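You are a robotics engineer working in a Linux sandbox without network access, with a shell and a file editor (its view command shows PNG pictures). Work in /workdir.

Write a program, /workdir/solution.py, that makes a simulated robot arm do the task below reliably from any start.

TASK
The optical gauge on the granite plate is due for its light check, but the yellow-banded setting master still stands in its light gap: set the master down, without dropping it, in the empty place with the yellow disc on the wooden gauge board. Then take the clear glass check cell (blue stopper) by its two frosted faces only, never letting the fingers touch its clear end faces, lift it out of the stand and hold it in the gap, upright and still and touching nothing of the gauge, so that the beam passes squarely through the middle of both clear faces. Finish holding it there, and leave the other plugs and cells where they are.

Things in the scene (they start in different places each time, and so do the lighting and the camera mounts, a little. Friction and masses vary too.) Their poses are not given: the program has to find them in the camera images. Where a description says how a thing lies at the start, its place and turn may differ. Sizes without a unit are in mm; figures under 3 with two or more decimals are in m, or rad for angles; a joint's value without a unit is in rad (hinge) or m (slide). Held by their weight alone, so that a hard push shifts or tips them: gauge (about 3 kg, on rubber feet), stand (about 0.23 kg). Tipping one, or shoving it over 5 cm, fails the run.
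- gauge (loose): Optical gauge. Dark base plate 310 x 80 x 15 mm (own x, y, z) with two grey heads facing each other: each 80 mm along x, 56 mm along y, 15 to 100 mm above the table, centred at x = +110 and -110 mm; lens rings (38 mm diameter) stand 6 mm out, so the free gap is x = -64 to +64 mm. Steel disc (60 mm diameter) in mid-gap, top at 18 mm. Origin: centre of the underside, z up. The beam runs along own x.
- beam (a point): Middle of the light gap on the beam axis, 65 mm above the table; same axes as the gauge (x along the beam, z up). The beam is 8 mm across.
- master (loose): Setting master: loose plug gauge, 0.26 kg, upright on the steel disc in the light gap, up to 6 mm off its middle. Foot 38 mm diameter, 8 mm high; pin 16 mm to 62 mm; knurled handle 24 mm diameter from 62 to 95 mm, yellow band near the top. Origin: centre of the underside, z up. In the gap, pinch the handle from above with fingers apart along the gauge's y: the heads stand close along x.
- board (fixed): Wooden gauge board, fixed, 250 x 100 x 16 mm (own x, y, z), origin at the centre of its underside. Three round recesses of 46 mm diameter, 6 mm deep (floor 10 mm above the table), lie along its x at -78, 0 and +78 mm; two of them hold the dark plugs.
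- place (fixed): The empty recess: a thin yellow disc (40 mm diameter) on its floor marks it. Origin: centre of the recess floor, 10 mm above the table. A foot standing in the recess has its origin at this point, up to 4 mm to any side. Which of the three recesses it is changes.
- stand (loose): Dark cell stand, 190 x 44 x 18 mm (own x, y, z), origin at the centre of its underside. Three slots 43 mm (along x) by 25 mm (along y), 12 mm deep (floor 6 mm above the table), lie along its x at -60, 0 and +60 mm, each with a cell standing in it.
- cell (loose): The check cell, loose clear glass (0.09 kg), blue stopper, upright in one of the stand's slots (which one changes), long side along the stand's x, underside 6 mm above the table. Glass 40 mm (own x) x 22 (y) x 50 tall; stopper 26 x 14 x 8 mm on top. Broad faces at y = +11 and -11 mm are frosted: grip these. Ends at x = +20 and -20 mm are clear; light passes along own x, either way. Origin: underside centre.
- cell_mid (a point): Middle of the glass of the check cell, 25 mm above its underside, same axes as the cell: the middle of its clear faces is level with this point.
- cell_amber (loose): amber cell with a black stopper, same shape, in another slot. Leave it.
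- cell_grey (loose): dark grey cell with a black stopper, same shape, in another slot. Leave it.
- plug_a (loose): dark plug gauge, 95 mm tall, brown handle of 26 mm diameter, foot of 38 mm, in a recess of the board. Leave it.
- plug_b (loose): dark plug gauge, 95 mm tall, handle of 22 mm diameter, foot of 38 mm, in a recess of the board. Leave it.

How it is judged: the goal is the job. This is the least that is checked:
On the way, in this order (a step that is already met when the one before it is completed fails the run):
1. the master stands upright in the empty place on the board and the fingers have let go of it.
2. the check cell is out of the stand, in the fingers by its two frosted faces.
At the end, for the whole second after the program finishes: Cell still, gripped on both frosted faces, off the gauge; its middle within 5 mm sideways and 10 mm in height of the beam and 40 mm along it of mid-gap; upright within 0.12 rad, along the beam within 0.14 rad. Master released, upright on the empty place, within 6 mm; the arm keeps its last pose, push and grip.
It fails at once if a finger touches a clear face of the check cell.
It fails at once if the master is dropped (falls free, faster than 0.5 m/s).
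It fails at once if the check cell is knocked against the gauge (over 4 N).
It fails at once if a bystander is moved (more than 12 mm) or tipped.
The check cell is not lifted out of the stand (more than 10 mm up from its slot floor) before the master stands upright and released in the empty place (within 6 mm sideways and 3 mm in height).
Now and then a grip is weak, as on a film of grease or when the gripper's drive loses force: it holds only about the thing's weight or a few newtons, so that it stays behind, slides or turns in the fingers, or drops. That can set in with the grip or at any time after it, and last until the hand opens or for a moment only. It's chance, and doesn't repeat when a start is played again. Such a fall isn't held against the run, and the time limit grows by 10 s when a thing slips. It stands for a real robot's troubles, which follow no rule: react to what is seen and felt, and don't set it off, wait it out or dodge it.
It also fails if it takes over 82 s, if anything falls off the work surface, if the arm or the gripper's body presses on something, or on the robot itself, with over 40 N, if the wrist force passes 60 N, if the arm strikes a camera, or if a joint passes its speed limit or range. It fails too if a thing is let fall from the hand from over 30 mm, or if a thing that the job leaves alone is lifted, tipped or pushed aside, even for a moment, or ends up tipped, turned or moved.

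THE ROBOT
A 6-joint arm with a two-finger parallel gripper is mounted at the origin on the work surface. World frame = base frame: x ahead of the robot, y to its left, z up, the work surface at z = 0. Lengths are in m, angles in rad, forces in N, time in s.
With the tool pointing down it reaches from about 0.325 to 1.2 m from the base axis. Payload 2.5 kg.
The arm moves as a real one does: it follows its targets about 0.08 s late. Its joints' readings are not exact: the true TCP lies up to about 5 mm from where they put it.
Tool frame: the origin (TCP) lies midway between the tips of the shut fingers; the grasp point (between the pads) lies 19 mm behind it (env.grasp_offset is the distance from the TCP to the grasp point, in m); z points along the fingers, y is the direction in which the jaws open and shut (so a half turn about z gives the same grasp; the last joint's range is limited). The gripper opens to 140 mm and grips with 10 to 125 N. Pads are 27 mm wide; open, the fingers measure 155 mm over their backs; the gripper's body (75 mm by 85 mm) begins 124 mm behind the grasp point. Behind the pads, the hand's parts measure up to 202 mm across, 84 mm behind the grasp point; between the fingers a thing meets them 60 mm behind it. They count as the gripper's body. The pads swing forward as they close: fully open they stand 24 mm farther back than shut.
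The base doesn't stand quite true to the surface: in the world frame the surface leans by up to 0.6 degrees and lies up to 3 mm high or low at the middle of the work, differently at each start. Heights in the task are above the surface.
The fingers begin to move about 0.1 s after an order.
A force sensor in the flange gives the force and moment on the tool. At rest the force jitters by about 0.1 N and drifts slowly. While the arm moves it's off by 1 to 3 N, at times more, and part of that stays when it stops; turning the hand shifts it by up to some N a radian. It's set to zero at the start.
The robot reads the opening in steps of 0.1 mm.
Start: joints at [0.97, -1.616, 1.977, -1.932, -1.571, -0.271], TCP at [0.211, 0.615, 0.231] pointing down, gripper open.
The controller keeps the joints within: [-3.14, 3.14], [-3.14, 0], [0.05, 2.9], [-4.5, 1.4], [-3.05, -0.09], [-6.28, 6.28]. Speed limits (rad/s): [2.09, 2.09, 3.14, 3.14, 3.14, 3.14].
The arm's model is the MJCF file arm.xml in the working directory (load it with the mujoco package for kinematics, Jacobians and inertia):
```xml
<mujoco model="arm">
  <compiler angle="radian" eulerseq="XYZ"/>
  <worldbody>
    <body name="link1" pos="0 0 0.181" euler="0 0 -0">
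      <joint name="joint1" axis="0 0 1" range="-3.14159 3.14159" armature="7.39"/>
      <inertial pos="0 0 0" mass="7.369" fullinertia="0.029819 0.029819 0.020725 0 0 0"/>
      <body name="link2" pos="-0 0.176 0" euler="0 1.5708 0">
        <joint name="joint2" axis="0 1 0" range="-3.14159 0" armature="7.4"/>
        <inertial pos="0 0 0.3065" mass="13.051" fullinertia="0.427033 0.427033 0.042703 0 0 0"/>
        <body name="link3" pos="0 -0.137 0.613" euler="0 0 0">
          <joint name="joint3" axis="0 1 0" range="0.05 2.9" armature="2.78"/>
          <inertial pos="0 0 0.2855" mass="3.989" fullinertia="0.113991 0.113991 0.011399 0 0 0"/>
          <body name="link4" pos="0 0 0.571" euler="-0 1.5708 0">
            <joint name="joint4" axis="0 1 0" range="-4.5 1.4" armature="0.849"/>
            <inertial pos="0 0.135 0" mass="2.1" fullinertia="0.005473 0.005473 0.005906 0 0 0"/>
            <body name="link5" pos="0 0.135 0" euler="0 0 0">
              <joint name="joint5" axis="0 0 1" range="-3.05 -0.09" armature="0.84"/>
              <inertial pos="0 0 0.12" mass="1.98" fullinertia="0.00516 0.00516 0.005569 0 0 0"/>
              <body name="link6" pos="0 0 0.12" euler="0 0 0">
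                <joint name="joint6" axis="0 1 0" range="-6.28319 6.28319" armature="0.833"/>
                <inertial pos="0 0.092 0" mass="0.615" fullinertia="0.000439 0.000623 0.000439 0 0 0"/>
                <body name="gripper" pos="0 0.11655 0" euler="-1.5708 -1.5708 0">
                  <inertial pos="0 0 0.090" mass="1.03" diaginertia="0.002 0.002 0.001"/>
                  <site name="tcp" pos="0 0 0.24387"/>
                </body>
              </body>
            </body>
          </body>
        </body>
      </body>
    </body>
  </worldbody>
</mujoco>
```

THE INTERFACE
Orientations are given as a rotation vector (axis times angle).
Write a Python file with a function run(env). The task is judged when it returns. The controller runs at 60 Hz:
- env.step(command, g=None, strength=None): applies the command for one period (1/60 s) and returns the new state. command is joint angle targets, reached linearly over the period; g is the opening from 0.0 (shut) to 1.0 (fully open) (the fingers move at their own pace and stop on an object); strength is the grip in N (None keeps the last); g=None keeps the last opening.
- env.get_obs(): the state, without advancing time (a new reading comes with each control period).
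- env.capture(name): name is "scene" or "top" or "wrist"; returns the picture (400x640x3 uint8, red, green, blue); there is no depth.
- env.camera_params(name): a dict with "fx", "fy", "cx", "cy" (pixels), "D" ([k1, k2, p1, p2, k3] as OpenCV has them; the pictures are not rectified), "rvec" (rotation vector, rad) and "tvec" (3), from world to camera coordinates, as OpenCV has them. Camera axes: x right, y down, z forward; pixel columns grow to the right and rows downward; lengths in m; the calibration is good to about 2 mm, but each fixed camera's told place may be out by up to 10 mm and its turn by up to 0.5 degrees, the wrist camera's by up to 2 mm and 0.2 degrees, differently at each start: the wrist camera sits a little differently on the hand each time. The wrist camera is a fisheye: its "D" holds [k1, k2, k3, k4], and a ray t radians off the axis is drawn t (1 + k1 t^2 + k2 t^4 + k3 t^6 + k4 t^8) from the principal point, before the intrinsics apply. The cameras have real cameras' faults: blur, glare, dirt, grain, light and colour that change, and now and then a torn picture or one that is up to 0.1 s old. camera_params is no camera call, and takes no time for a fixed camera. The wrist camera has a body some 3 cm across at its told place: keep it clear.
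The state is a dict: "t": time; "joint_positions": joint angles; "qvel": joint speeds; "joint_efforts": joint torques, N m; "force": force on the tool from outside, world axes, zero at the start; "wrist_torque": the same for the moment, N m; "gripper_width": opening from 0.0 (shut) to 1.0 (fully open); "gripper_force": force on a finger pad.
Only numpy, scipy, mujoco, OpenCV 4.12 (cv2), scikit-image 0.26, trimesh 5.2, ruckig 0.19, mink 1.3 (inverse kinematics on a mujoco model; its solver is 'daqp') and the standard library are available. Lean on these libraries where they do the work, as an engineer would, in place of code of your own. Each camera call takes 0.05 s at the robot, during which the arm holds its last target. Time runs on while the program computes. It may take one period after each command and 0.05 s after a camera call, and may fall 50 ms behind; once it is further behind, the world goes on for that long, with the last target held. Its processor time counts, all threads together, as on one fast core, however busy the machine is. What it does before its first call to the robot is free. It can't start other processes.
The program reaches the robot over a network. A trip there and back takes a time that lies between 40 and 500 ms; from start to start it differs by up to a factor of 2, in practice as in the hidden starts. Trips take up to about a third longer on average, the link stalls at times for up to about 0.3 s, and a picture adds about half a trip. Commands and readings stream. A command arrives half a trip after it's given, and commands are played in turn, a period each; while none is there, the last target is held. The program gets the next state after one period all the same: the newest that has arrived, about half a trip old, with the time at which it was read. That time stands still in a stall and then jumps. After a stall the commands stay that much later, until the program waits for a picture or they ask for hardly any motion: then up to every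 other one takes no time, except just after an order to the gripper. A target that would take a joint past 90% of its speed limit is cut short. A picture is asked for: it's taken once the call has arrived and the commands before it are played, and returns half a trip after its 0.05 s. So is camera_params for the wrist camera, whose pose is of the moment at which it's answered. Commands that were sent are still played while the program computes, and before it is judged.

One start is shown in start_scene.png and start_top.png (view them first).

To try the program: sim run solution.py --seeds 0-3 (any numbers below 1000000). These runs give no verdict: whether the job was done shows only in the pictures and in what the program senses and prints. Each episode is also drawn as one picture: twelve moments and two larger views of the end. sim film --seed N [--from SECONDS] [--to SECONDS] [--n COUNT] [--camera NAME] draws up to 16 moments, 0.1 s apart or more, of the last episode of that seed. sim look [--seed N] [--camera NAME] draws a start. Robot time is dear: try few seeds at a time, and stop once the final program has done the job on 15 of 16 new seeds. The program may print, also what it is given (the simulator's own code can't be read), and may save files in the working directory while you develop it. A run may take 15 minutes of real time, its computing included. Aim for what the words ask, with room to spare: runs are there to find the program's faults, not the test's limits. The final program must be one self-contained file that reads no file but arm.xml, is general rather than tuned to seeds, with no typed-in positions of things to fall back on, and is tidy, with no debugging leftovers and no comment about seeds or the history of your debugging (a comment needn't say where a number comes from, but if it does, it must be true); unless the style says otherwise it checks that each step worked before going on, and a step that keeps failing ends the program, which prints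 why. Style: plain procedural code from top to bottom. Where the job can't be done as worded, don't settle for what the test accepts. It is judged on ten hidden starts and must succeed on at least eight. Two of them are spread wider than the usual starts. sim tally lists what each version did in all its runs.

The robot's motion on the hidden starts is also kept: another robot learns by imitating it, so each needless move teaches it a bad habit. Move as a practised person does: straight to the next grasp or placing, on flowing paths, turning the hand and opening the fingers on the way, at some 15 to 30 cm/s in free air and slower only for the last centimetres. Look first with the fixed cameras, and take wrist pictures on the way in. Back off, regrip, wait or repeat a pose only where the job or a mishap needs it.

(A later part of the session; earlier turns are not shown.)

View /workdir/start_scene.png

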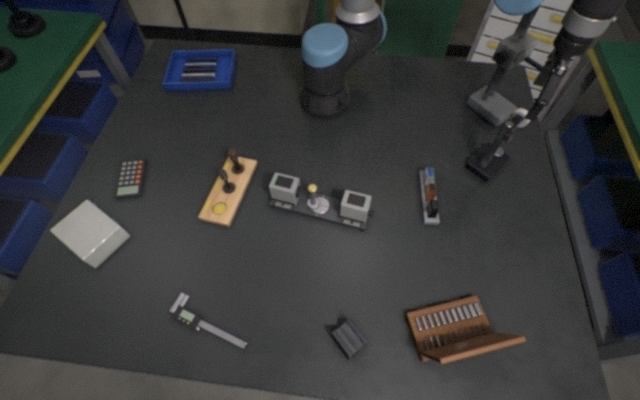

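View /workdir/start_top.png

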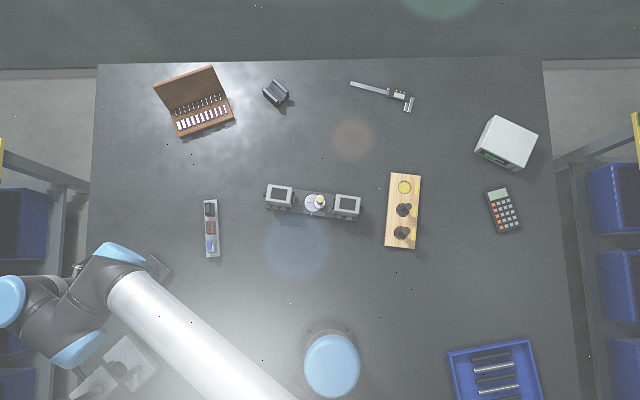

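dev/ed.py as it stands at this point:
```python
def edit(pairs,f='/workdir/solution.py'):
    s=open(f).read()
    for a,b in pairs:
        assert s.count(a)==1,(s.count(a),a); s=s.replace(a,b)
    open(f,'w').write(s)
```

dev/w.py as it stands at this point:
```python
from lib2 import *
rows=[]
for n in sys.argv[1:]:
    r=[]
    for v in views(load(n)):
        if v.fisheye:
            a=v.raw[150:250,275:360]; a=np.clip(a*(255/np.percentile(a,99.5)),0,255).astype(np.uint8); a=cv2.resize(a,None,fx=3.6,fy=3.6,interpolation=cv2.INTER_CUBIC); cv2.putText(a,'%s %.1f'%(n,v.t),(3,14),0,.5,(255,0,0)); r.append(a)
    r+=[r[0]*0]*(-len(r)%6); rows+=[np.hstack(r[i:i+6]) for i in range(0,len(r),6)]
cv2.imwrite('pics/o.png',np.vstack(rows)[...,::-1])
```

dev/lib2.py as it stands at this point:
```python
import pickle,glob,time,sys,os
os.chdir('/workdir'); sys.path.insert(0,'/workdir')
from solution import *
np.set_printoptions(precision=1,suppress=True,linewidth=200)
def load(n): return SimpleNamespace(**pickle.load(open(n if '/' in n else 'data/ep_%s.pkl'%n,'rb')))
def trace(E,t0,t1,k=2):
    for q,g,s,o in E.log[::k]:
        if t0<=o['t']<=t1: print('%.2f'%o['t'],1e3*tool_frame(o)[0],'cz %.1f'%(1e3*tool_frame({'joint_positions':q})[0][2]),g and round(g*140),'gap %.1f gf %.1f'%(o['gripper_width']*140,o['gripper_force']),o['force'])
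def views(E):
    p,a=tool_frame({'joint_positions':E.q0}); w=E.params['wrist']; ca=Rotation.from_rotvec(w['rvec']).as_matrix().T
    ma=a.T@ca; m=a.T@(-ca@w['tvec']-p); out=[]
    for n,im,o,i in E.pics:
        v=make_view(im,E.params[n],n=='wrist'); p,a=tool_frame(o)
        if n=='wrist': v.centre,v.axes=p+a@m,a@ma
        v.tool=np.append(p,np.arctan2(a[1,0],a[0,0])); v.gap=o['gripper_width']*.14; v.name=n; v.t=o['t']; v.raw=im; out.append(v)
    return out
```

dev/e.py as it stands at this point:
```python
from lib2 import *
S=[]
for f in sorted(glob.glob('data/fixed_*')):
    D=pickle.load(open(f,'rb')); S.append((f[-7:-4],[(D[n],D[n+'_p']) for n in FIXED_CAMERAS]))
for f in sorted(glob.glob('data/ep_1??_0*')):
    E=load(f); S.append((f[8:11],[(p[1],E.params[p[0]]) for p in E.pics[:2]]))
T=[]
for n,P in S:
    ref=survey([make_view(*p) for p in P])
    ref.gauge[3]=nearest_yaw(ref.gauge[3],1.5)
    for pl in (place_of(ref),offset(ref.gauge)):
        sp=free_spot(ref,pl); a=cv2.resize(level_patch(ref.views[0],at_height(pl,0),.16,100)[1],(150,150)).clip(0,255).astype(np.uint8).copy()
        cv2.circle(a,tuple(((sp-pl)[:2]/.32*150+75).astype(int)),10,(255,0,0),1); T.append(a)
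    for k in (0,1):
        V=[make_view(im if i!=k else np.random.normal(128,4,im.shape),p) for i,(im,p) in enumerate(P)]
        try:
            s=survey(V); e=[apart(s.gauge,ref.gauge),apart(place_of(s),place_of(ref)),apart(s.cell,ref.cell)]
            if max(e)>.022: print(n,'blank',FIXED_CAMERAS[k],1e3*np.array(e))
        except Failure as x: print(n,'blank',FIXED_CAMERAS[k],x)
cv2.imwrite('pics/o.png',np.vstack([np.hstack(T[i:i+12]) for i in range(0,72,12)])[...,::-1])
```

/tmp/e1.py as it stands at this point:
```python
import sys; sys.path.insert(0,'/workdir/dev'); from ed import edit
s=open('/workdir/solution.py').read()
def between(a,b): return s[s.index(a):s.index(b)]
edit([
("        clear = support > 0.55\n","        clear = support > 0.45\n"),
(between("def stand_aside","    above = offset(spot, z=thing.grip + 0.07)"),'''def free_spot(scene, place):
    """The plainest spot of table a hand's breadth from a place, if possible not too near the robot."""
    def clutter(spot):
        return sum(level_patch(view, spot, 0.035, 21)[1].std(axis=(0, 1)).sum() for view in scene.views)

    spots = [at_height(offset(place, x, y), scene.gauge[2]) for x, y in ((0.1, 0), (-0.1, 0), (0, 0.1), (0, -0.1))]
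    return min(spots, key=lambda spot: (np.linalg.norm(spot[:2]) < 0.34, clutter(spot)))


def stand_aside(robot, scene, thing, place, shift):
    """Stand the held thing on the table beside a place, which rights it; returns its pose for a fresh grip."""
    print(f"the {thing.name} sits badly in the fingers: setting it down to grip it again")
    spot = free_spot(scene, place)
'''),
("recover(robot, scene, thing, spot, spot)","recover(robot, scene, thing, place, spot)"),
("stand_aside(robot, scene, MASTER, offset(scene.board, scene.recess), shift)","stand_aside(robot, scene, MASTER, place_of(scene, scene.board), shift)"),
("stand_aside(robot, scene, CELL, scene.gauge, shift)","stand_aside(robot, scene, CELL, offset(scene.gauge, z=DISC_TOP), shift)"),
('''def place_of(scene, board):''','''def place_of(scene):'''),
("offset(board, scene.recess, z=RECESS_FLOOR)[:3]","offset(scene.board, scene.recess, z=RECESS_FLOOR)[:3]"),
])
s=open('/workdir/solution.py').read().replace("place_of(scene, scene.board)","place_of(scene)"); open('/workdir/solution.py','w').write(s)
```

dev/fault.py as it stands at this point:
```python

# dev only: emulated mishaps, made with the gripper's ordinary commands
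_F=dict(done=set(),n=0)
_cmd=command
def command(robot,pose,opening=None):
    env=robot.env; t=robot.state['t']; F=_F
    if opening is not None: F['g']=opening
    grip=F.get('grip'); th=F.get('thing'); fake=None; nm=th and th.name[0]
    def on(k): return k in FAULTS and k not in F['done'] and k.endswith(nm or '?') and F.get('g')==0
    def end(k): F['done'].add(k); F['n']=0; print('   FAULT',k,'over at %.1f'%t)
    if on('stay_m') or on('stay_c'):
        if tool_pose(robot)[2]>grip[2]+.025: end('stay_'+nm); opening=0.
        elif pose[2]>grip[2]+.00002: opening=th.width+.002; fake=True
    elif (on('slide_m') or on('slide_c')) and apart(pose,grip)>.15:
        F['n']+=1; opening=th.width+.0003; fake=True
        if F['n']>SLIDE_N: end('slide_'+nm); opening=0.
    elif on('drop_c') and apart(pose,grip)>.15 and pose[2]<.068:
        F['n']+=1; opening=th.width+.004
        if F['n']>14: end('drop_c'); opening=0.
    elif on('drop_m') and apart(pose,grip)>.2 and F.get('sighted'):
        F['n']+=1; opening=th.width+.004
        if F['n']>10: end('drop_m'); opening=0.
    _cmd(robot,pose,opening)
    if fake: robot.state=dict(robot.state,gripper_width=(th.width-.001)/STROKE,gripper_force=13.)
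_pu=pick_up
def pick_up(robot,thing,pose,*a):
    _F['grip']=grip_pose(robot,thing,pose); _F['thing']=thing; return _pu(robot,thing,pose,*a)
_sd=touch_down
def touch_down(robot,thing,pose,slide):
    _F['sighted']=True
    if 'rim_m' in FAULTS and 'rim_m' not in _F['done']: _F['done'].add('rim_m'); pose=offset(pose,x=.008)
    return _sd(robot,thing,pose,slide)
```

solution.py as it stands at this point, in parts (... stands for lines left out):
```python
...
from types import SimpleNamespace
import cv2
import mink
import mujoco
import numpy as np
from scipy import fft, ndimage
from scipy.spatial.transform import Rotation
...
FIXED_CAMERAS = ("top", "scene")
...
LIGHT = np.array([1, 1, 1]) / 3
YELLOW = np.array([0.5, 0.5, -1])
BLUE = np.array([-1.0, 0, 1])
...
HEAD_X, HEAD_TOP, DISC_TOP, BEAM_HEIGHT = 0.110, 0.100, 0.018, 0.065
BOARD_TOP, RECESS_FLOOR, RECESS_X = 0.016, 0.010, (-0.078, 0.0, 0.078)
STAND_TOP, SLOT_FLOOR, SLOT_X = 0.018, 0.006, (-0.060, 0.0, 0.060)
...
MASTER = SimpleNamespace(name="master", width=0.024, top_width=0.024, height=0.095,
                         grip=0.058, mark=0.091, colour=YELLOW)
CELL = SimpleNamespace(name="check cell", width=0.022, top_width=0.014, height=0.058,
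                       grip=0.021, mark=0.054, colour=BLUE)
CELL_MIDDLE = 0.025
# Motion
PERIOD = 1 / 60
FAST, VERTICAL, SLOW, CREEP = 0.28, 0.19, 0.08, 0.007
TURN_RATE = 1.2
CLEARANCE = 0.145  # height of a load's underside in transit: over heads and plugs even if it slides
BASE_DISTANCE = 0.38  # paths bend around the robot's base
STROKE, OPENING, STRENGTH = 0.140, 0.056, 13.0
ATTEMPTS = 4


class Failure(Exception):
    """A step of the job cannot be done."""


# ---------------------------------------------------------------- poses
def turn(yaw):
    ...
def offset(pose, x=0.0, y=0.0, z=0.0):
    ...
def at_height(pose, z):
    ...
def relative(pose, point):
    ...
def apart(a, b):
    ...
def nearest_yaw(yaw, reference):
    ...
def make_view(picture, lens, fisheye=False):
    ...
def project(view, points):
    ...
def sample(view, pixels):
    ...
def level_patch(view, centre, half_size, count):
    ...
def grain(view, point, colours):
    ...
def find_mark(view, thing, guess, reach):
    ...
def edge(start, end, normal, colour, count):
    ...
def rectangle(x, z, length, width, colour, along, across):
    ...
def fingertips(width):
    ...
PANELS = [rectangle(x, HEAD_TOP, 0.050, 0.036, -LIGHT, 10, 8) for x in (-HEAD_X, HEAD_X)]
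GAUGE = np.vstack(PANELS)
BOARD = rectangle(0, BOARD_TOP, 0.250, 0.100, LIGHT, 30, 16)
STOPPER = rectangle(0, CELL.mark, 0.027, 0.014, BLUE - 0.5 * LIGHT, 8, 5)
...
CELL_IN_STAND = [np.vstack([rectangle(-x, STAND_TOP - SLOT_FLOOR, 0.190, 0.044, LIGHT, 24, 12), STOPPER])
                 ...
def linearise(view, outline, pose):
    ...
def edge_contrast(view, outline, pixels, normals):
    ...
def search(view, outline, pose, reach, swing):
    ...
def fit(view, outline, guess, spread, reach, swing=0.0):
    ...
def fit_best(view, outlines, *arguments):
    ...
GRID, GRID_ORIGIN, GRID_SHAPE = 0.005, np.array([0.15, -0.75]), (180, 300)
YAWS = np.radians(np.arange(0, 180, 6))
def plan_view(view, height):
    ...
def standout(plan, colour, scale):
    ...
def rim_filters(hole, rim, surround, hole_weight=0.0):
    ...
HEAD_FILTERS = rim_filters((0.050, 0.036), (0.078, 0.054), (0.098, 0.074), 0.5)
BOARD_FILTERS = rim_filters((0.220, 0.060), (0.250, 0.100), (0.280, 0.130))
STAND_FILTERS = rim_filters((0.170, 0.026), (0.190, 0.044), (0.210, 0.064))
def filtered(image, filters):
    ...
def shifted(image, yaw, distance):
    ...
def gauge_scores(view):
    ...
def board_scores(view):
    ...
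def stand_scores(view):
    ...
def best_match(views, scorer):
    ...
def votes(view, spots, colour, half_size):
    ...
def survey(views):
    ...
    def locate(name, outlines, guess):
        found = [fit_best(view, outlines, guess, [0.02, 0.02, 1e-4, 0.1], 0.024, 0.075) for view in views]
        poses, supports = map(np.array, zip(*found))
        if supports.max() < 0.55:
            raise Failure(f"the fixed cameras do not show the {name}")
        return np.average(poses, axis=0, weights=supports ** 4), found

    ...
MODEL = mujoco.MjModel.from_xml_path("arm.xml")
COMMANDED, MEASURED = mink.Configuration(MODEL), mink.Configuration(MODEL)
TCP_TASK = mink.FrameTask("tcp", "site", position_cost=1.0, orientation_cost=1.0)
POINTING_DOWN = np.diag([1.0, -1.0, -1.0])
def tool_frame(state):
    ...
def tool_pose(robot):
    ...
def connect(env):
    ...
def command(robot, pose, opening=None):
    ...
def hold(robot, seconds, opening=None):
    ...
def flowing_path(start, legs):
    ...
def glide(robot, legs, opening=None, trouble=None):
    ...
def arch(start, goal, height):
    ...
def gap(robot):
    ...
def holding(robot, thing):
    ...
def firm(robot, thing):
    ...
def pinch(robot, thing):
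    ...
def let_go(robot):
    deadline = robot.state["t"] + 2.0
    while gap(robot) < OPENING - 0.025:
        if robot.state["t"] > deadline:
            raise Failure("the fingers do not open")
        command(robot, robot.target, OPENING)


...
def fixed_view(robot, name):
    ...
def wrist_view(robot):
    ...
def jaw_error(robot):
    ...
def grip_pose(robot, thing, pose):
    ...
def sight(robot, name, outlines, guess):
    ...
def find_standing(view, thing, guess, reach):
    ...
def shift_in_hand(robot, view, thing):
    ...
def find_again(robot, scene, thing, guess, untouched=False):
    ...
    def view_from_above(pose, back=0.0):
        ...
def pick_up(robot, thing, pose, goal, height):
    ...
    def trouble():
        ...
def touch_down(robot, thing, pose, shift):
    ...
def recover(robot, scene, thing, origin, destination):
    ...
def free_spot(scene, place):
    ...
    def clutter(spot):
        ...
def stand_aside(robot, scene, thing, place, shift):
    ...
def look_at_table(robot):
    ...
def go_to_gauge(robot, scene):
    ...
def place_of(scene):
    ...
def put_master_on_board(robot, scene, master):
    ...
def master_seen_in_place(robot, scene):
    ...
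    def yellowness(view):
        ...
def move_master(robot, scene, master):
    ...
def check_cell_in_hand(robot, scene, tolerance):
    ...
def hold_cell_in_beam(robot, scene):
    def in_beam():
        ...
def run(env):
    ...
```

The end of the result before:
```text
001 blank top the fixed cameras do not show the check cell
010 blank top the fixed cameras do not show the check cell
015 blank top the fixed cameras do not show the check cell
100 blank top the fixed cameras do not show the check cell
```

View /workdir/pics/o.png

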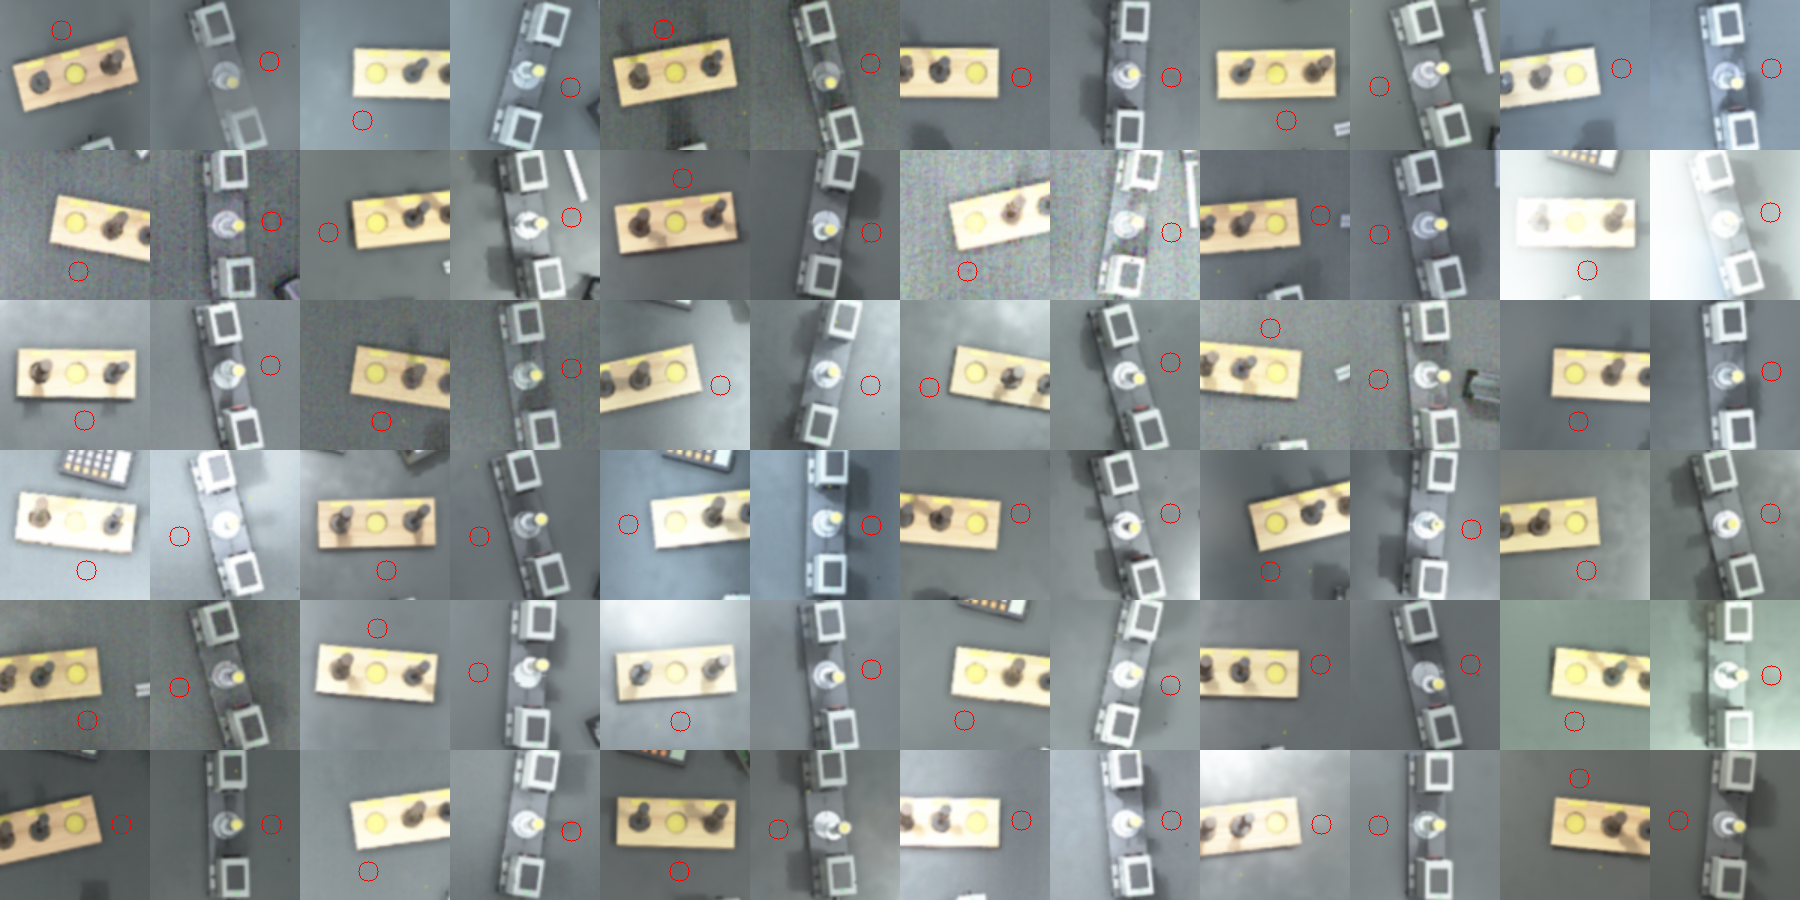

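```bash
cd /workdir; sed -i 's/supports.max() < 0.55/supports.max() < 0.45/' solution.py; sed -n '/^# -* looking/,$p' solution.py; awk 'length>120' solution.py; wc -l solution.py
```

```bash
cd /workdir; python - <<'E'
import sys; sys.path.insert(0,'/workdir/dev'); from ed import edit
edit([("    _cmd(robot,pose,opening)\n","""    elif on('low_c') and apart(pose,grip)>.15 and pose[2]<.068:
        F['n']+=1; opening=th.width+.002; fake=True
        if F['n']>12 and tool_pose(robot)[2]>.08: pass
        F['low']=True
    elif F.get('low') and 'low_c' not in F['done']:
        if tool_pose(robot)[2]>.085: end('low_c'); opening=0.
        else: opening=th.width+.002; fake=True
    _cmd(robot,pose,opening)
""")],'/workdir/dev/fault.py')
E
. dev/t.sh; t "['slide_m','low_c']" 19 4
```

```text
# ---------------------------------------------------------------- looking

def fixed_view(robot, name):
    return make_view(robot.env.capture(name), robot.lenses[name])


def wrist_view(robot):
    """A wrist picture, taken once the lagging arm has caught up.

    Each also shows how far sideways the camera sees the middle of the jaws, its mounting error.
    """
    hold(robot, 0.1)
    view = make_view(robot.env.capture("wrist"), robot.lenses["wrist"], fisheye=True)
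    robot.state = robot.env.get_obs()
    position, axes = tool_frame(robot.state)
    view.centre, view.axes = position + axes @ robot.mount, axes @ robot.mount_axes
    tool = tool_pose(robot)
    jaws, support = fit(view, fingertips(gap(robot)), tool, [0.002, 0.002, 1e-5, 1e-5], 0.004)
    if support > 0.45:
        robot.jaw_readings.append(relative(tool, jaws)[1])
    return view


def jaw_error(robot):
    return np.median(robot.jaw_readings or [0.0])


def grip_pose(robot, thing, pose):
    """The TCP's pose for holding the thing at a pose that the wrist camera gave."""
    return offset(pose, y=-jaw_error(robot), z=thing.grip)


def sight(robot, name, outlines, guess):
    """The exact pose of a fixture below the hand, and the view that gave it.

    A bad picture is taken again, then from a little aside, out of the glare or dirt.
    """
    for sidestep in (0.0, 0.0, 0.03, -0.06):
        if sidestep:
            glide(robot, [(offset(robot.target, y=sidestep), VERTICAL)])
        view = wrist_view(robot)
        pose, support = fit_best(view, outlines, guess, [0.02, 0.02, 0.003, 0.05], 0.024, 0.025)
        if support > 0.45:
            return pose, view
    raise Failure(f"the wrist camera does not show the {name}")


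def find_standing(view, thing, guess, reach):
    """The pose of a thing that stands within reach of the guess, or None."""
    if thing is CELL:
        pose, support = fit(view, STOPPER, guess, [0.02, 0.02, 1e-5, 0.3], reach, 0.4)
        return pose if support > 0.55 else None
    pose, contrast = find_mark(view, thing, guess, reach)
    return pose if contrast > 3.5 else None


def shift_in_hand(robot, view, thing):
    """How far towards the camera's side the held thing's top seems to have moved, or None if unseen.

    The camera looks at the fingers aslant, so sliding down shows this way as well as turning.
    """
    expected = offset(tool_pose(robot), y=jaw_error(robot), z=-thing.grip)
    if thing is CELL:
        seen, support = max((fit(view, STOPPER, offset(expected, x), [0.02, 0.02, 1e-5, 1e-3], 0.003)
                             for x in np.linspace(-0.012, 0.012, 5)), key=lambda found: found[1])
        clear = support > 0.45
    else:
        seen, contrast = find_mark(view, thing, expected, 0.014)
        clear = contrast > 3.5
    along, across, _ = relative(expected, seen)
    return along if clear and abs(across) < 0.0035 else None


def find_again(robot, scene, thing, guess, untouched=False):
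    """Look for a thing that has left the fingers near the guess, and end up above it.

    If it cannot be seen but was hardly moved (`untouched`), the guess stands.
    """
    def view_from_above(pose, back=0.0):
        height = max(scene.gauge[2] + CLEARANCE, pose[2] + thing.height + 0.045)
        glide(robot, arch(robot.target, at_height(offset(pose, x=-back), height), height + 0.01))
        return wrist_view(robot)

    pose = find_standing(view_from_above(guess), thing, guess, 0.016)
    if pose is None and untouched:
        pose = guess
    if pose is None:
        # Seen from straight above, the top's place does not depend on its height.
        # The slanting view from the gripping pose then tells whether it stands.
        guess, contrast = find_mark(view_from_above(guess, robot.mount[0]), thing, guess, 0.09)
        if contrast > 3.5:
            pose = find_standing(view_from_above(guess), thing, guess, 0.008)
    if pose is None:
        raise Failure(f"the {thing.name} has fallen over or is out of sight")
    return pose


# ---------------------------------------------------------------- handling

def pick_up(robot, thing, pose, goal, height):
    """Grip the thing at its pose and carry it to the goal; False if it does not get there."""
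    grip = grip_pose(robot, thing, pose)
    glide(robot, [(offset(grip, z=thing.height - thing.grip + 0.008), VERTICAL),
                  (offset(grip, z=0.015), VERTICAL), (grip, SLOW)])
    robot.last_held = grip

    def trouble():
        barely_lifted = robot.target[2] < grip[2] + 0.012
        return not (firm(robot, thing) if barely_lifted else holding(robot, thing))

    for _ in range(ATTEMPTS):
        if pinch(robot, thing):
            if glide(robot, [(offset(grip, z=0.012), SLOW)] + arch(grip, goal, height), trouble=trouble):
                return True
        if not holding(robot, thing):
            return False
        print(f"weak grip on the {thing.name}: gripping again")
        glide(robot, [(grip, SLOW)])
        let_go(robot)
    raise Failure(f"the grip on the {thing.name} stays weak")


def touch_down(robot, thing, pose, shift):
    """Lower the thing until its floor is felt.

    Returns how much higher than expected that was, or None if the thing is lost on the way.
    A `shift` in the hand may mean that it hangs lower, so the creeping starts earlier.
    """
    grip = grip_pose(robot, thing, pose)
    load = robot.state["force"][2]
    brink = offset(grip, z=0.005 + np.clip(5 * (shift - 0.001), 0, thing.height - thing.grip))
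    legs = [(offset(brink, z=0.015), VERTICAL), (brink, SLOW), (offset(grip, z=-0.008), CREEP)]
    for target in flowing_path(robot.target, legs):
        read_at = robot.state["t"]
        command(robot, target)
        creeping = tool_pose(robot)[2] < brink[2] + 0.004
        for _ in range(30):
            # Do not press on blindly while the link stalls.
            if not creeping or robot.state["t"] > read_at:
                break
            command(robot, target)
        if not holding(robot, thing):
            return None
        if robot.state["force"][2] > load + (4.0 if creeping else 12.0):
            break
    touch = tool_pose(robot)[2]
    for z in np.linspace(robot.target[2], np.clip(touch, robot.target[2], robot.target[2] + 0.006), 4)[1:]:
        command(robot, at_height(robot.target, z))
    return touch - grip[2]


def recover(robot, scene, thing, origin, destination):
    """The pose of a thing that slipped out of the fingers between two places."""
    print(f"the {thing.name} slipped out of the fingers: looking for it")
    where = robot.last_held
    let_go(robot)
    if apart(where, origin) < 0.025:
        return find_again(robot, scene, thing, origin, where[2] < origin[2] + thing.height + 0.015)
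    if apart(where, destination) < 0.025:
        return find_again(robot, scene, thing, destination)
    return find_again(robot, scene, thing, at_height(where, scene.gauge[2]))


def free_spot(scene, place):
    """The plainest spot of table a hand's breadth from a place, if possible not too near the robot."""
    def clutter(spot):
        return sum(level_patch(view, spot, 0.035, 21)[1].std(axis=(0, 1)).sum() for view in scene.views)

    spots = [at_height(offset(place, x, y), scene.gauge[2]) for x, y in ((0.1, 0), (-0.1, 0), (0, 0.1), (0, -0.1))]
    return min(spots, key=lambda spot: (np.linalg.norm(spot[:2]) < 0.34, clutter(spot)))


def stand_aside(robot, scene, thing, place, shift):
    """Stand the held thing on the table beside a place, which rights it; returns its pose for a fresh grip."""
    print(f"the {thing.name} sits badly in the fingers: setting it down to grip it again")
    spot = free_spot(scene, place)
    above = offset(spot, z=thing.grip + 0.07)
    legs = [(at_height(robot.target, max(robot.target[2], above[2])), VERTICAL), (above, VERTICAL)]
    if glide(robot, legs, trouble=lambda: not holding(robot, thing)):
        hold(robot, 0.2)
        if touch_down(robot, thing, spot, shift) is not None:
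            let_go(robot)
            return find_again(robot, scene, thing, spot, untouched=True)
    return recover(robot, scene, thing, place, spot)


# ---------------------------------------------------------------- the job

def look_at_table(robot):
    for tries_left in reversed(range(ATTEMPTS)):
        try:
            return survey([fixed_view(robot, name) for name in FIXED_CAMERAS])
        except Failure:
            if not tries_left:
                raise


def go_to_gauge(robot, scene):
    """Fly in over the gauge, measure it, and return the pose of the master."""
    start = robot.target
    scene.gauge[3] = nearest_yaw(scene.gauge[3], start[3])
    above = offset(scene.gauge, z=0.15)
    glide(robot, [(at_height(start + 0.25 * (above - start), max(start[2], 0.2) + 0.03), FAST),
                  (at_height(start + 0.85 * (above - start), 0.2), FAST), (above, FAST)], OPENING)
    gauge, view = sight(robot, "gauge", [GAUGE], scene.gauge)

    # The fixed cameras' error at the gauge holds nearly as well for the board and the stand.
    error = (gauge - scene.gauge) * [1, 1, 1, 0]
    scene.gauge, scene.board, scene.cell = gauge, scene.board + error, scene.cell + error
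    for fixed in scene.views:
        fixed.centre = fixed.centre + error[:3]

    poses, contrasts = map(np.array, zip(*(find_mark(v, MASTER, offset(gauge, z=DISC_TOP), 0.04)
                                           for v in [view] + scene.views)))
    if contrasts.max() < 2.5:
        raise Failure("the master is not seen in the light gap")
    weights = np.clip(contrasts / 8, 0, 1) ** 4 * [4, 1, 1]
    middle = poses[np.argmax(weights)]
    return np.average(poses, axis=0, weights=weights * [apart(pose, middle) < 0.006 for pose in poses])


def place_of(scene):
    """The floor of the empty recess, turned like the gauge so that the hand need not turn."""
    return np.append(offset(scene.board, scene.recess, z=RECESS_FLOOR)[:3], scene.gauge[3])


def put_master_on_board(robot, scene, master):
    """Carry the master to the recess, and let go only if it is felt to stand on the floor:
    on the rim, 6 mm higher, it would topple."""
    height = scene.gauge[2] + CLEARANCE + MASTER.grip
    regripped = False
    for _ in range(ATTEMPTS):
        shift = 0.0
        if pick_up(robot, MASTER, master, offset(place_of(scene), z=MASTER.grip + 0.06), height):
            scene.board, view = sight(robot, "board", [BOARD], scene.board)
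            shift = shift_in_hand(robot, view, MASTER) or 0.0
            if holding(robot, MASTER) and (shift < 0.003 or regripped):
                early = touch_down(robot, MASTER, place_of(scene), shift)
                # Met early with a fresh grip too, the floor is higher than it looked.
                if early is not None and early < (0.007 if regripped else 0.0045):
                    let_go(robot)
                    return
                shift = max(shift, 0.001 + (early or 0.0) / 5)
        if holding(robot, MASTER):
            master, regripped = stand_aside(robot, scene, MASTER, place_of(scene), shift), True
        else:
            master = recover(robot, scene, MASTER, master, place_of(scene))
            if apart(master, place_of(scene)) < 0.005:
                return
    raise Failure("the master cannot be set in its place")


def master_seen_in_place(robot, scene):
    """Whether the master's foot now hides the yellow disc from the camera that showed it best."""
    def yellowness(view):
        return np.mean(level_patch(view, place_of(scene), 0.008, 5)[1] @ YELLOW)

    name, before = max(zip(FIXED_CAMERAS, scene.views), key=lambda pair: yellowness(pair[1]))
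    after = fixed_view(robot, name)
    after.centre = before.centre
    return yellowness(after) < 0.45 * yellowness(before)


def move_master(robot, scene, master):
    """Set the master in its place and go on to the stand, from where the result can be seen."""
    scene.cell[3] = nearest_yaw(scene.cell[3], scene.gauge[3])
    above_cell, height = offset(scene.cell, z=0.10), scene.gauge[2] + CLEARANCE
    for _ in range(ATTEMPTS):
        put_master_on_board(robot, scene, master)
        glide(robot, arch(robot.target, above_cell, height))
        if master_seen_in_place(robot, scene):
            return
        print("the master is not seen in its place: going back to it")
        place = place_of(scene)
        master = find_again(robot, scene, MASTER, place)
        if apart(master, place) < 0.005:
            glide(robot, arch(robot.target, above_cell, height))
            return
    raise Failure("the master does not stand in its place")


def check_cell_in_hand(robot, scene, tolerance):
    """Whether the cell is held firmly and as it was gripped, and its shift in the hand.

    The same picture shows the nearer head, and so whether the gauge is where it was.
    """
    for _ in range(2):
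        view = wrist_view(robot)
        shift = shift_in_hand(robot, view, CELL)
        if shift is not None or not holding(robot, CELL):
            break
    else:
        print("the stopper cannot be made out: going by the feel of the grip")
    gauge, support = fit(view, PANELS[1], scene.gauge, [0.002, 0.002, 0.001, 0.002], 0.008)
    if support > 0.7 and abs(relative(scene.gauge, gauge)[1]) > 0.0025:
        scene.gauge = gauge
    return firm(robot, CELL) and abs(shift or 0.0) < tolerance, shift or 0.0


def hold_cell_in_beam(robot, scene):
    def in_beam():
        return grip_pose(robot, CELL, offset(scene.gauge, z=BEAM_HEIGHT - CELL_MIDDLE))

    cell, _ = sight(robot, "stand", CELL_IN_STAND, scene.cell)
    # A shift that comes back with each fresh grip is more likely the camera's error than a slip.
    for tolerance in np.linspace(0.0025, 0.0035, ATTEMPTS):
        shift = 0.0
        # The first check is made where even a cell that has slid down stays off the gauge.
        if pick_up(robot, CELL, cell, offset(in_beam(), z=0.025), scene.gauge[2] + CLEARANCE + CELL.grip):
            good, shift = check_cell_in_hand(robot, scene, tolerance)
            if good and glide(robot, [(in_beam(), SLOW)], trouble=lambda: not holding(robot, CELL)):
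                good, shift = check_cell_in_hand(robot, scene, tolerance)
                if good:
                    if apart(robot.target, in_beam()) > 0.002:
                        glide(robot, [(in_beam(), SLOW)])
                    return
        if holding(robot, CELL):
            cell = stand_aside(robot, scene, CELL, offset(scene.gauge, z=DISC_TOP), shift)
        else:
            cell = recover(robot, scene, CELL, cell, offset(scene.gauge, z=DISC_TOP))
    raise Failure("the check cell keeps slipping")


def run(env):
    try:
        robot = connect(env)
        scene = look_at_table(robot)
        master = go_to_gauge(robot, scene)
        move_master(robot, scene, master)
        hold_cell_in_beam(robot, scene)
        print("done: the master is in its place and the check cell is in the beam")
    except Failure as failure:
        print(f"stopped: {failure}")
815 solution.py
```

```text
seed 19: ran (37.83 s, 0.26 s of it while the program computed)
  peaks (forces smoothed over 0.04 s; joint_speed as a share of its limit): {'wrist_N': 43.32, 'joint_speed': 0.51}
  printed:
      5.0 sight gauge [ -5.1  -6.8  -3.9 -15.3] q0.78
      5.0 find_mark master wrist [-5.7 -3.5] c6.2
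      5.0 find_mark master fixed [-4.6 -4.2] c26.6
      5.0 find_mark master fixed [-6.2 -1.8] c13.1
       FAULT slide_m over at 8.1
      9.7 sight board [ -1.6   0.1  -0.2 -15.2] q0.79
      9.7 find_mark master wrist [6.3 0.7] c2.3
      10.5 touch_down shift 0.0 early 14.7
    the master sits badly in the fingers: setting it down to grip it again
      14.6 touch_down shift 3.9 early 9.4
      16.3 find_mark master wrist [5.3 1.5] c4.4
      16.3 find_again [0.  5.5 0.  0. ]
      20.3 sight board [-0.  -0.  -0.2 -0.1] q0.78
      20.3 find_mark master wrist [ 3.4 -0.7] c2.0
      22.0 touch_down shift 0.0 early -0.3
      26.4 sight stand [ 2.8  0.5  1.1 -8.3] q0.92
      31.2 shift_in_hand 0.0
        head [-0.  -0.4  0.2] q1.00 cell mid vs beam [ 0.1  0.8 24.7] yaw 0.011 q0.83
      32.5 shift_in_hand 1.0
        head [ 0.1 -0.3  0.3] q1.00 cell mid vs beam [ 1.1 -0.  -0.3] yaw -0.091 q0.70
    the check cell sits badly in the fingers: setting it down to grip it again
       FAULT low_c over at 33.2
    the check cell slipped out of the fingers: looking for it
      36.5 find_mark check cell wrist [-21.7 -29. ] c0.5
    stopped: the check cell has fallen over or is out of sight
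    TAG 22329279_224247
1 run
pics/film_68_19.png
```

```bash
cd /workdir; python dev/w.py 19_0;  cd dev; python -c "
from lib2 import *
trace(load('19_0'),31.5,33.8,4)"
```

View /workdir/pics/o.png

```text
31.51 [638.4 -64.1  82. ] cz 75.5 None gap 21.5 gf 13.3 [ 0.3  0.5 -1.2]
31.61 [638.5 -64.1  81.3] cz 71.2 None gap 21.5 gf 13.3 [ 0.1  0.6 -1.1]
31.68 [638.5 -64.1  79.9] cz 66.6 24 gap 21.5 gf 13.3 [ 0.4  0.7 -0.7]
31.74 [638.5 -64.1  77.4] cz 62.6 24 gap 21.5 gf 13.3 [-0.2 -0.   0. ]
31.78 [638.6 -64.1  75.2] cz 59.7 24 gap 21.5 gf 13.3 [-0.1 -0.4 -0.5]
31.88 [638.5 -64.1  69.3] cz 58.0 24 gap 21.5 gf 13.3 [ 0.1  0.8 -1.1]
31.92 [638.4 -64.1  66.7] cz 57.3 24 gap 22.4 gf 0.0 [-0.   0.8 -1.1]
32.02 [638.5 -64.1  61.7] cz 57.1 24 gap 24.0 gf 0.5 [-0.9  0.2 -0.1]
32.07 [638.4 -64.1  59.7] cz 57.1 24 gap 24.0 gf 0.0 [ 0.1  1.  -0.7]
32.12 [638.4 -64.1  58.3] cz 57.1 24 gap 24.0 gf 0.0 [ 0. -0. -1.]
32.50 [638.5 -64.1  57.1] cz 57.1 24 gap 24.0 gf 0.1 [-0.2  0.1 -0.2]
32.57 [638.5 -64.1  57.1] cz 57.6 24 gap 24.0 gf 0.1 [ 0.   0.1 -0.1]
32.64 [638.5 -64.1  57.1] cz 59.4 24 gap 24.0 gf 0.1 [-0.1 -0.1 -0.1]
32.71 [638.5 -64.1  57.1] cz 63.4 24 gap 24.0 gf 0.1 [ 0.  -0.  -0.5]
32.77 [638.4 -64.1  57.3] cz 69.2 24 gap 24.0 gf 0.0 [ 0.1  0.1 -0.2]
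32.83 [638.3 -64.1  58.5] cz 75.8 24 gap 24.0 gf 0.0 [-0.4  0.3 -0.5]
32.92 [638.1 -64.   62.4] cz 81.5 24 gap 24.0 gf 0.0 [ 0.3  1.  -0.8]
32.98 [637.3 -63.8  67.3] cz 85.1 24 gap 24.0 gf 0.0 [ 1.3  1.1 -2. ]
33.04 [635.6 -63.3  72.5] cz 86.7 24 gap 24.0 gf 0.0 [ 2.1  0.7 -1.6]
33.09 [632.8 -62.6  76.9] cz 87.1 24 gap 24.0 gf 0.0 [ 0.9  0.9 -0.2]
33.18 [623.8 -60.   83.6] cz 87.1 24 gap 24.0 gf 0.0 [1.1 0.3 0.7]
33.22 [619.3 -58.8  85.2] cz 87.1 None gap 24.0 gf 0.0 [ 1.2 -0.2 -0.1]
33.31 [605.4 -54.9  87. ] cz 87.1 None gap 24.0 gf 0.0 [ 0.8 -0.9 -0.7]
33.38 [593.8 -51.6  87.3] cz 87.1 None gap 24.0 gf 0.0 [ 1.1 -0.2 -0.6]
33.44 [581.5 -48.1  87.2] cz 87.1 None gap 24.0 gf 0.0 [ 1.1  0.3 -1.1]
33.50 [571.2 -45.2  87.1] cz 87.1 None gap 21.7 gf 0.0 [ 0.6  0.  -0.7]
33.54 [564.3 -43.2  87.1] cz 87.1 None gap 12.0 gf 0.0 [ 1.   0.7 -0.6]
33.64 [550.9 -39.4  87.1] cz 87.1 None gap 0.0 gf 0.0 [-1.  -0.8  0.3]
33.68 [547.  -38.3  87.1] cz 87.1 None gap 0.0 gf 0.0 [-0.7 -1.  -0.2]
33.75 [543.  -37.2  87.1] cz 87.1 56 gap 0.0 gf 0.0 [-0.4  0.8 -0.7]
```

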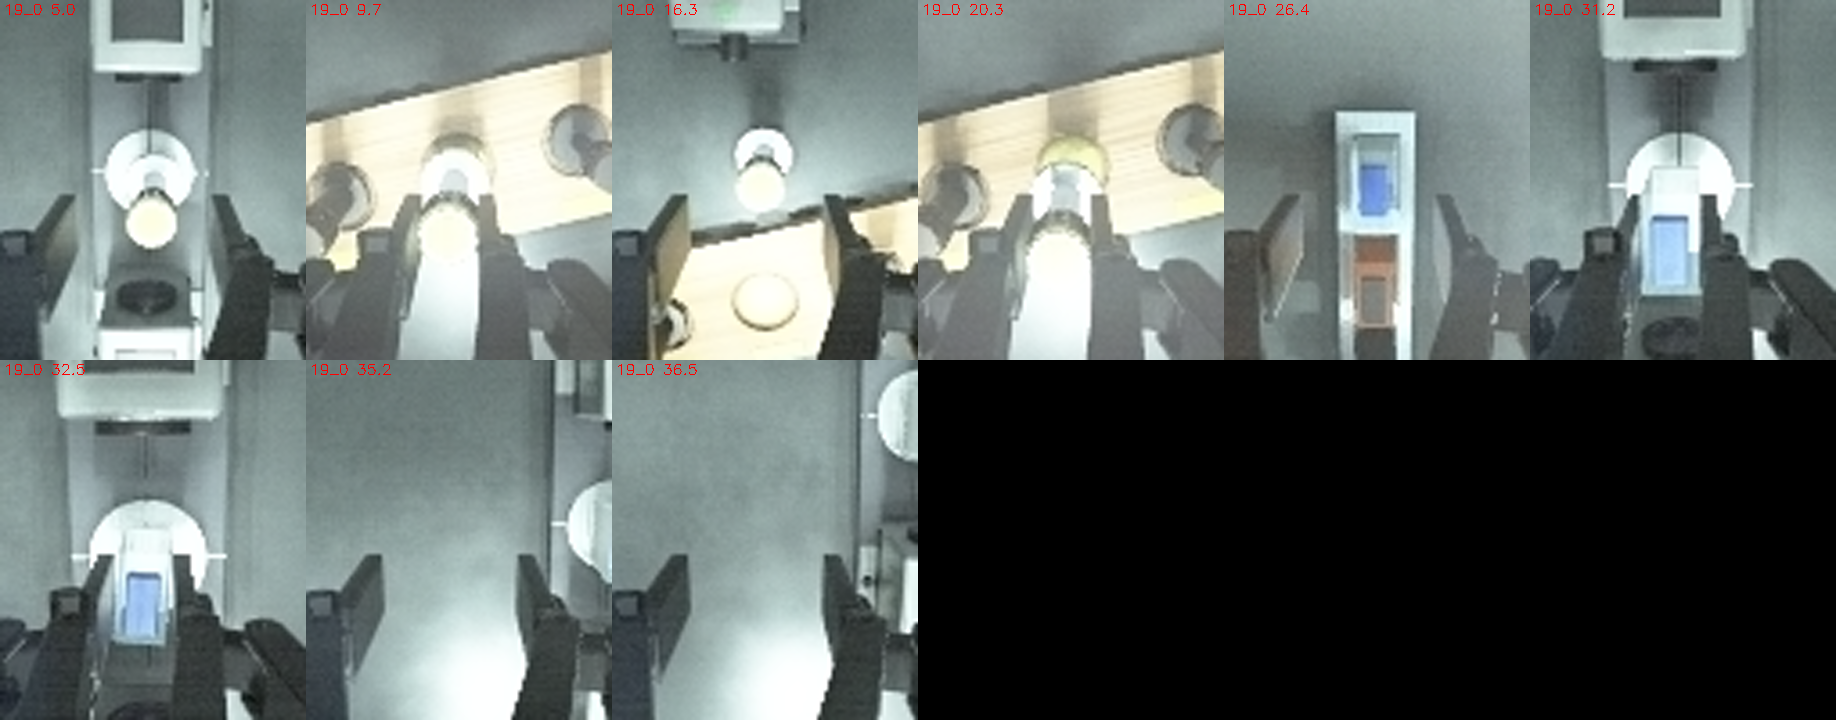

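```bash
cd /workdir; cat > dev/e.py <<'E'
from lib2 import *
r=[]
for f in sorted(glob.glob('data/ep_*')):
    W=[v for v in views(load(f)) if v.fisheye and .020<v.gap<.0245 and v.t>14 and v.tool[2]<.17 and abs(v.tool[1])<.17]
    for v in W:
        e=offset(v.tool,z=-.021)
        p,q=max((fit(v,STOPPER,offset(e,x),[.02,.02,1e-5,1e-3],.003) for x in np.linspace(-.012,.012,5)),key=lambda a:a[1])
        p2,q2=fit(v,STOPPER,p,[.02,.02,.03,1e-3],.002)
        r.append('%s %.1f/%.1f'%(f[8:-4],1e3*relative(e,p)[0],1e3*(p2-e)[2]))
print(' | '.join(r))
W=[v for v in views(load('19_0')) if v.fisheye]
cv2.imwrite('pics/o.png',np.hstack([cv2.resize(v.raw[100:280,240:420],None,fx=4,fy=4) for v in W[-2:]])[...,::-1])
E
python dev/e.py
```

View /workdir/pics/o.png

```text
0_0 0.7/-4.0 | 0_0 0.9/-4.3 | 0_1 0.7/-2.3 | 0_1 0.9/-3.2 | 100_0 0.5/2.3 | 100_0 0.5/2.7 | 101_0 0.4/1.3 | 101_0 0.4/-0.2 | 102_0 0.3/2.0 | 102_0 0.3/2.1 | 103_0 -0.1/-1.1 | 103_0 -0.1/-1.1 | 104_0 0.7/1.7 | 104_0 0.7/1.8 | 105_0 -0.8/2.2 | 105_0 -0.8/2.4 | 106_0 -0.3/-1.5 | 106_0 -0.5/-2.1 | 107_0 0.9/-1.7 | 107_0 0.7/-3.5 | 108_0 -0.8/-5.1 | 108_0 -0.8/-5.6 | 109_0 -1.0/3.5 | 109_0 -1.2/3.0 | 10_0 1.1/1.5 | 10_0 1.1/0.7 | 110_0 -0.0/5.3 | 110_0 0.0/5.3 | 110_0 -0.0/6.1 | 110_0 -0.0/6.1 | 111_0 0.4/0.6 | 111_0 0.4/0.6 | 11_0 0.1/-0.7 | 11_0 0.2/-0.1 | 12_0 0.9/0.6 | 12_0 0.9/0.6 | 13_0 1.0/-0.6 | 13_0 1.0/-0.3 | 14_0 -0.8/-1.0 | 14_0 -0.6/-3.1 | 15_0 0.4/3.7 | 15_0 0.4/2.6 | 16_2 5.6/-18.4 | 16_2 3.4/-2.0 | 16_2 3.2/-2.8 | 17_1 1.3/-0.7 | 19_0 0.0/4.5 | 19_0 1.0/-17.7 | 2_0 -1.2/1.0 | 2_0 -1.2/1.0 | 3_0 -1.5/3.1 | 3_0 -1.6/2.7 | 4_0 0.8/-4.7 | 4_0 0.8/-4.9 | 5_0 0.1/-1.6 | 5_0 0.2/0.6 | 6_0 0.9/-1.3 | 6_0 1.0/-0.8 | 7_0 0.5/0.9 | 7_0 0.5/-0.0 | 8_0 -0.8/-2.1 | 8_0 -0.8/-1.2 | 9_0 0.8/1.9 | 9_0 0.8/2.2
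```

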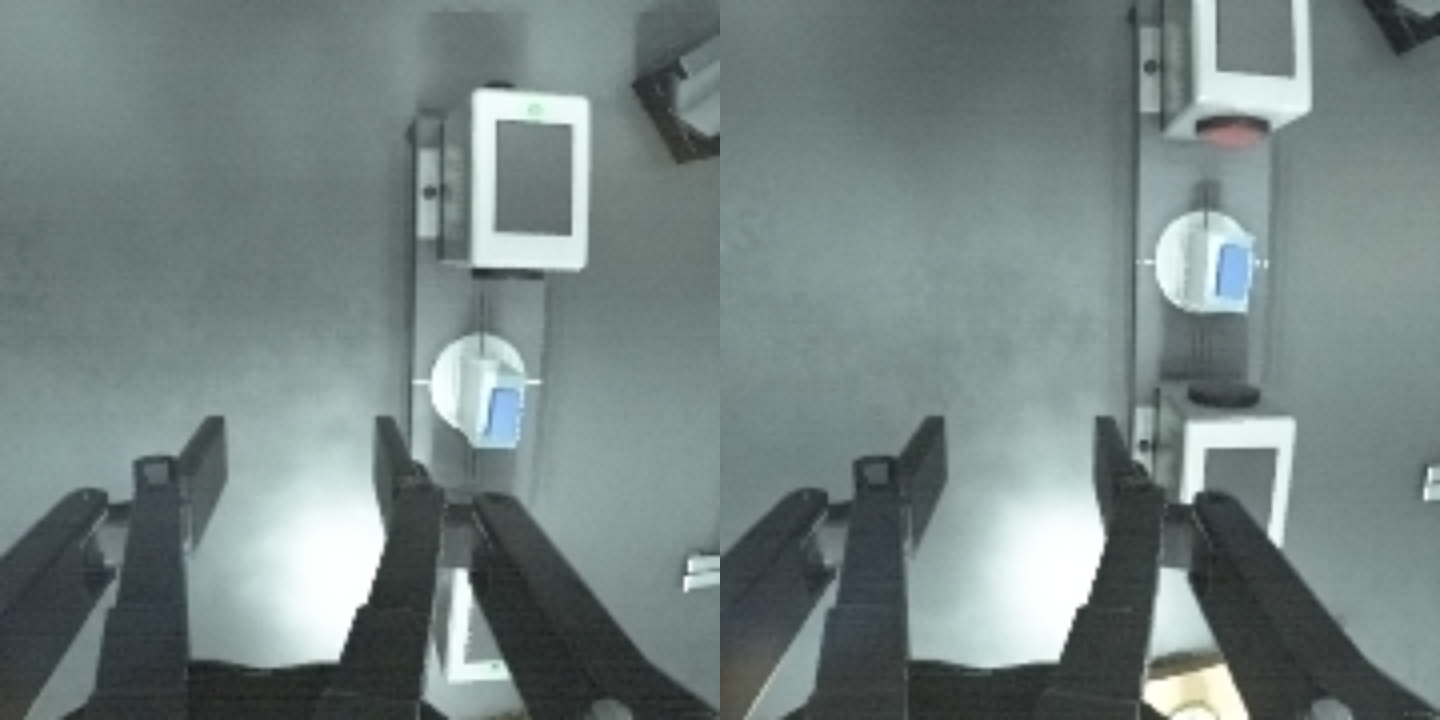

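```bash
cd /workdir; cat > /tmp/e1.py <<'E'
import sys; sys.path.insert(0,'/workdir/dev'); from ed import edit
s=open('/workdir/solution.py').read()
def between(a,b): return s[s.index(a):s.index(b)]
edit([
(between("def shift_in_hand","def find_again"),'''def shift_in_hand(robot, view, thing):
    """How far towards the camera's side the held thing's top seems to have moved, or None if unseen.

    The camera looks at the fingers aslant, so sliding down shows this way as well as turning.
    """
    expected = offset(tool_pose(robot), y=jaw_error(robot), z=-thing.grip)
    if thing is CELL:
        seen, support = max((fit(view, STOPPER, offset(expected, x), [0.02, 0.02, 1e-5, 1e-3], 0.003)
                             for x in np.linspace(-0.012, 0.012, 5)), key=lambda found: found[1])
        clear = support > 0.45
        # A turn can hide a long slide, but the stopper then looks smaller.
        sunk = expected[2] - fit(view, STOPPER, seen, [0.02, 0.02, 0.03, 1e-3], 0.002)[0][2]
        if clear and sunk > 0.011:
            return max(relative(expected, seen)[0], sunk / SLIDE_PER_SHIFT)
    else:
        seen, contrast = find_mark(view, thing, expected, 0.014)
        clear = contrast > 3.5
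    along, across, _ = relative(expected, seen)
    return along if clear and abs(across) < 0.0035 else None


'''),
("ATTEMPTS = 4\n","SLIDE_PER_SHIFT = 3.0  # to the wrist camera, a slide down the fingers looks like a shift a third as long\nATTEMPTS = 4\n"),
('''    brink = offset(grip, z=0.005 + np.clip(5 * (shift - 0.001), 0, thing.height - thing.grip))
''','''    slide = np.clip(1.6 * SLIDE_PER_SHIFT * (shift - 0.001), 0, thing.height - thing.grip)
    brink = offset(grip, z=slide + 0.005)
'''),
("0.001 + (early or 0.0) / 5)","(early or 0.0) / SLIDE_PER_SHIFT)"),
("z=thing.grip + 0.07)","z=thing.grip + 0.095)"),
("(0.0, 0.0, 0.03, -0.06)","(0.0, 0.0, 0.02, -0.04)"),
("    while gap(robot) < OPENING - 0.025:","    while gap(robot) < OPENING - 0.025 or robot.state[\"gripper_force\"] > 1.0:"),
("    if apart(where, origin) < 0.025:","    if apart(where, origin) < 0.03:"),
("    if apart(where, destination) < 0.025:","    if apart(where, destination) < 0.03:"),
("max(start[2], 0.2) + 0.03)","start[2] + 0.03)"),
('"""Fly in over the gauge, measure it, and return the pose of the master."""','"""Fly in over the gauge, clear of the things below the start, and return the pose of the master."""'),
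])
edit([("tool_pose(robot)[2]>.085","tool_pose(robot)[2]>.064 and pose[2]>.08"),("on('low_c') and apart","on('low_c') and not _F.get('low') and apart")],'/workdir/dev/fault.py')
E
python /tmp/e1.py; . dev/t.sh; t "['low_c']" 19 4
```

```text
seed 19: ran (30.8 s, 0.28 s of it while the program computed)
  peaks (forces smoothed over 0.04 s; joint_speed as a share of its limit): {'wrist_N': 15.42, 'joint_speed': 0.51}
  printed:
      5.0 sight gauge [ -5.2  -6.7  -4.  -16.4] q0.75
      5.0 find_mark master wrist [-6.6 -3.8] c9.4
      5.0 find_mark master fixed [-4.6 -4.2] c26.6
      5.0 find_mark master fixed [-6.2 -1.8] c13.1
      9.6 sight board [ -1.6  -0.   -0.3 -15. ] q0.79
      9.6 find_mark master wrist [6.8 0.8] c2.3
      11.6 touch_down shift 0.0 early -2.0
      16.4 sight stand [ 2.9  0.4  1.5 -8.4] q0.94
      21.1 shift_in_hand 0.1
        head [-0.  -0.3  0.2] q1.00 cell mid vs beam [ 0.1  0.7 24.7] yaw 0.010 q0.81
      22.4 shift_in_hand 5.7
        head [ 0.  -0.3  0.3] q1.00 cell mid vs beam [ 1.3  0.  -0.3] yaw -0.092 q0.69
    the check cell sits badly in the fingers: setting it down to grip it again
       FAULT low_c over at 22.9
    the check cell slipped out of the fingers: looking for it
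      25.0 find_again [ -2.3  -4.5  -0.  -87.1]
      28.2 shift_in_hand -0.1
        head [ 0.  -0.1  0.2] q1.00 cell mid vs beam [-0.1  0.4 24.8] yaw 0.004 q0.86
      29.4 shift_in_hand -0.1
        head [ 0.2 -0.3  0.3] q1.00 cell mid vs beam [-0.3  0.7 -0.4] yaw -0.000 q0.87
    done: the master is in its place and the check cell is in the beam
    TAG 22329279_224351
1 run
pics/film_69_19.png
```

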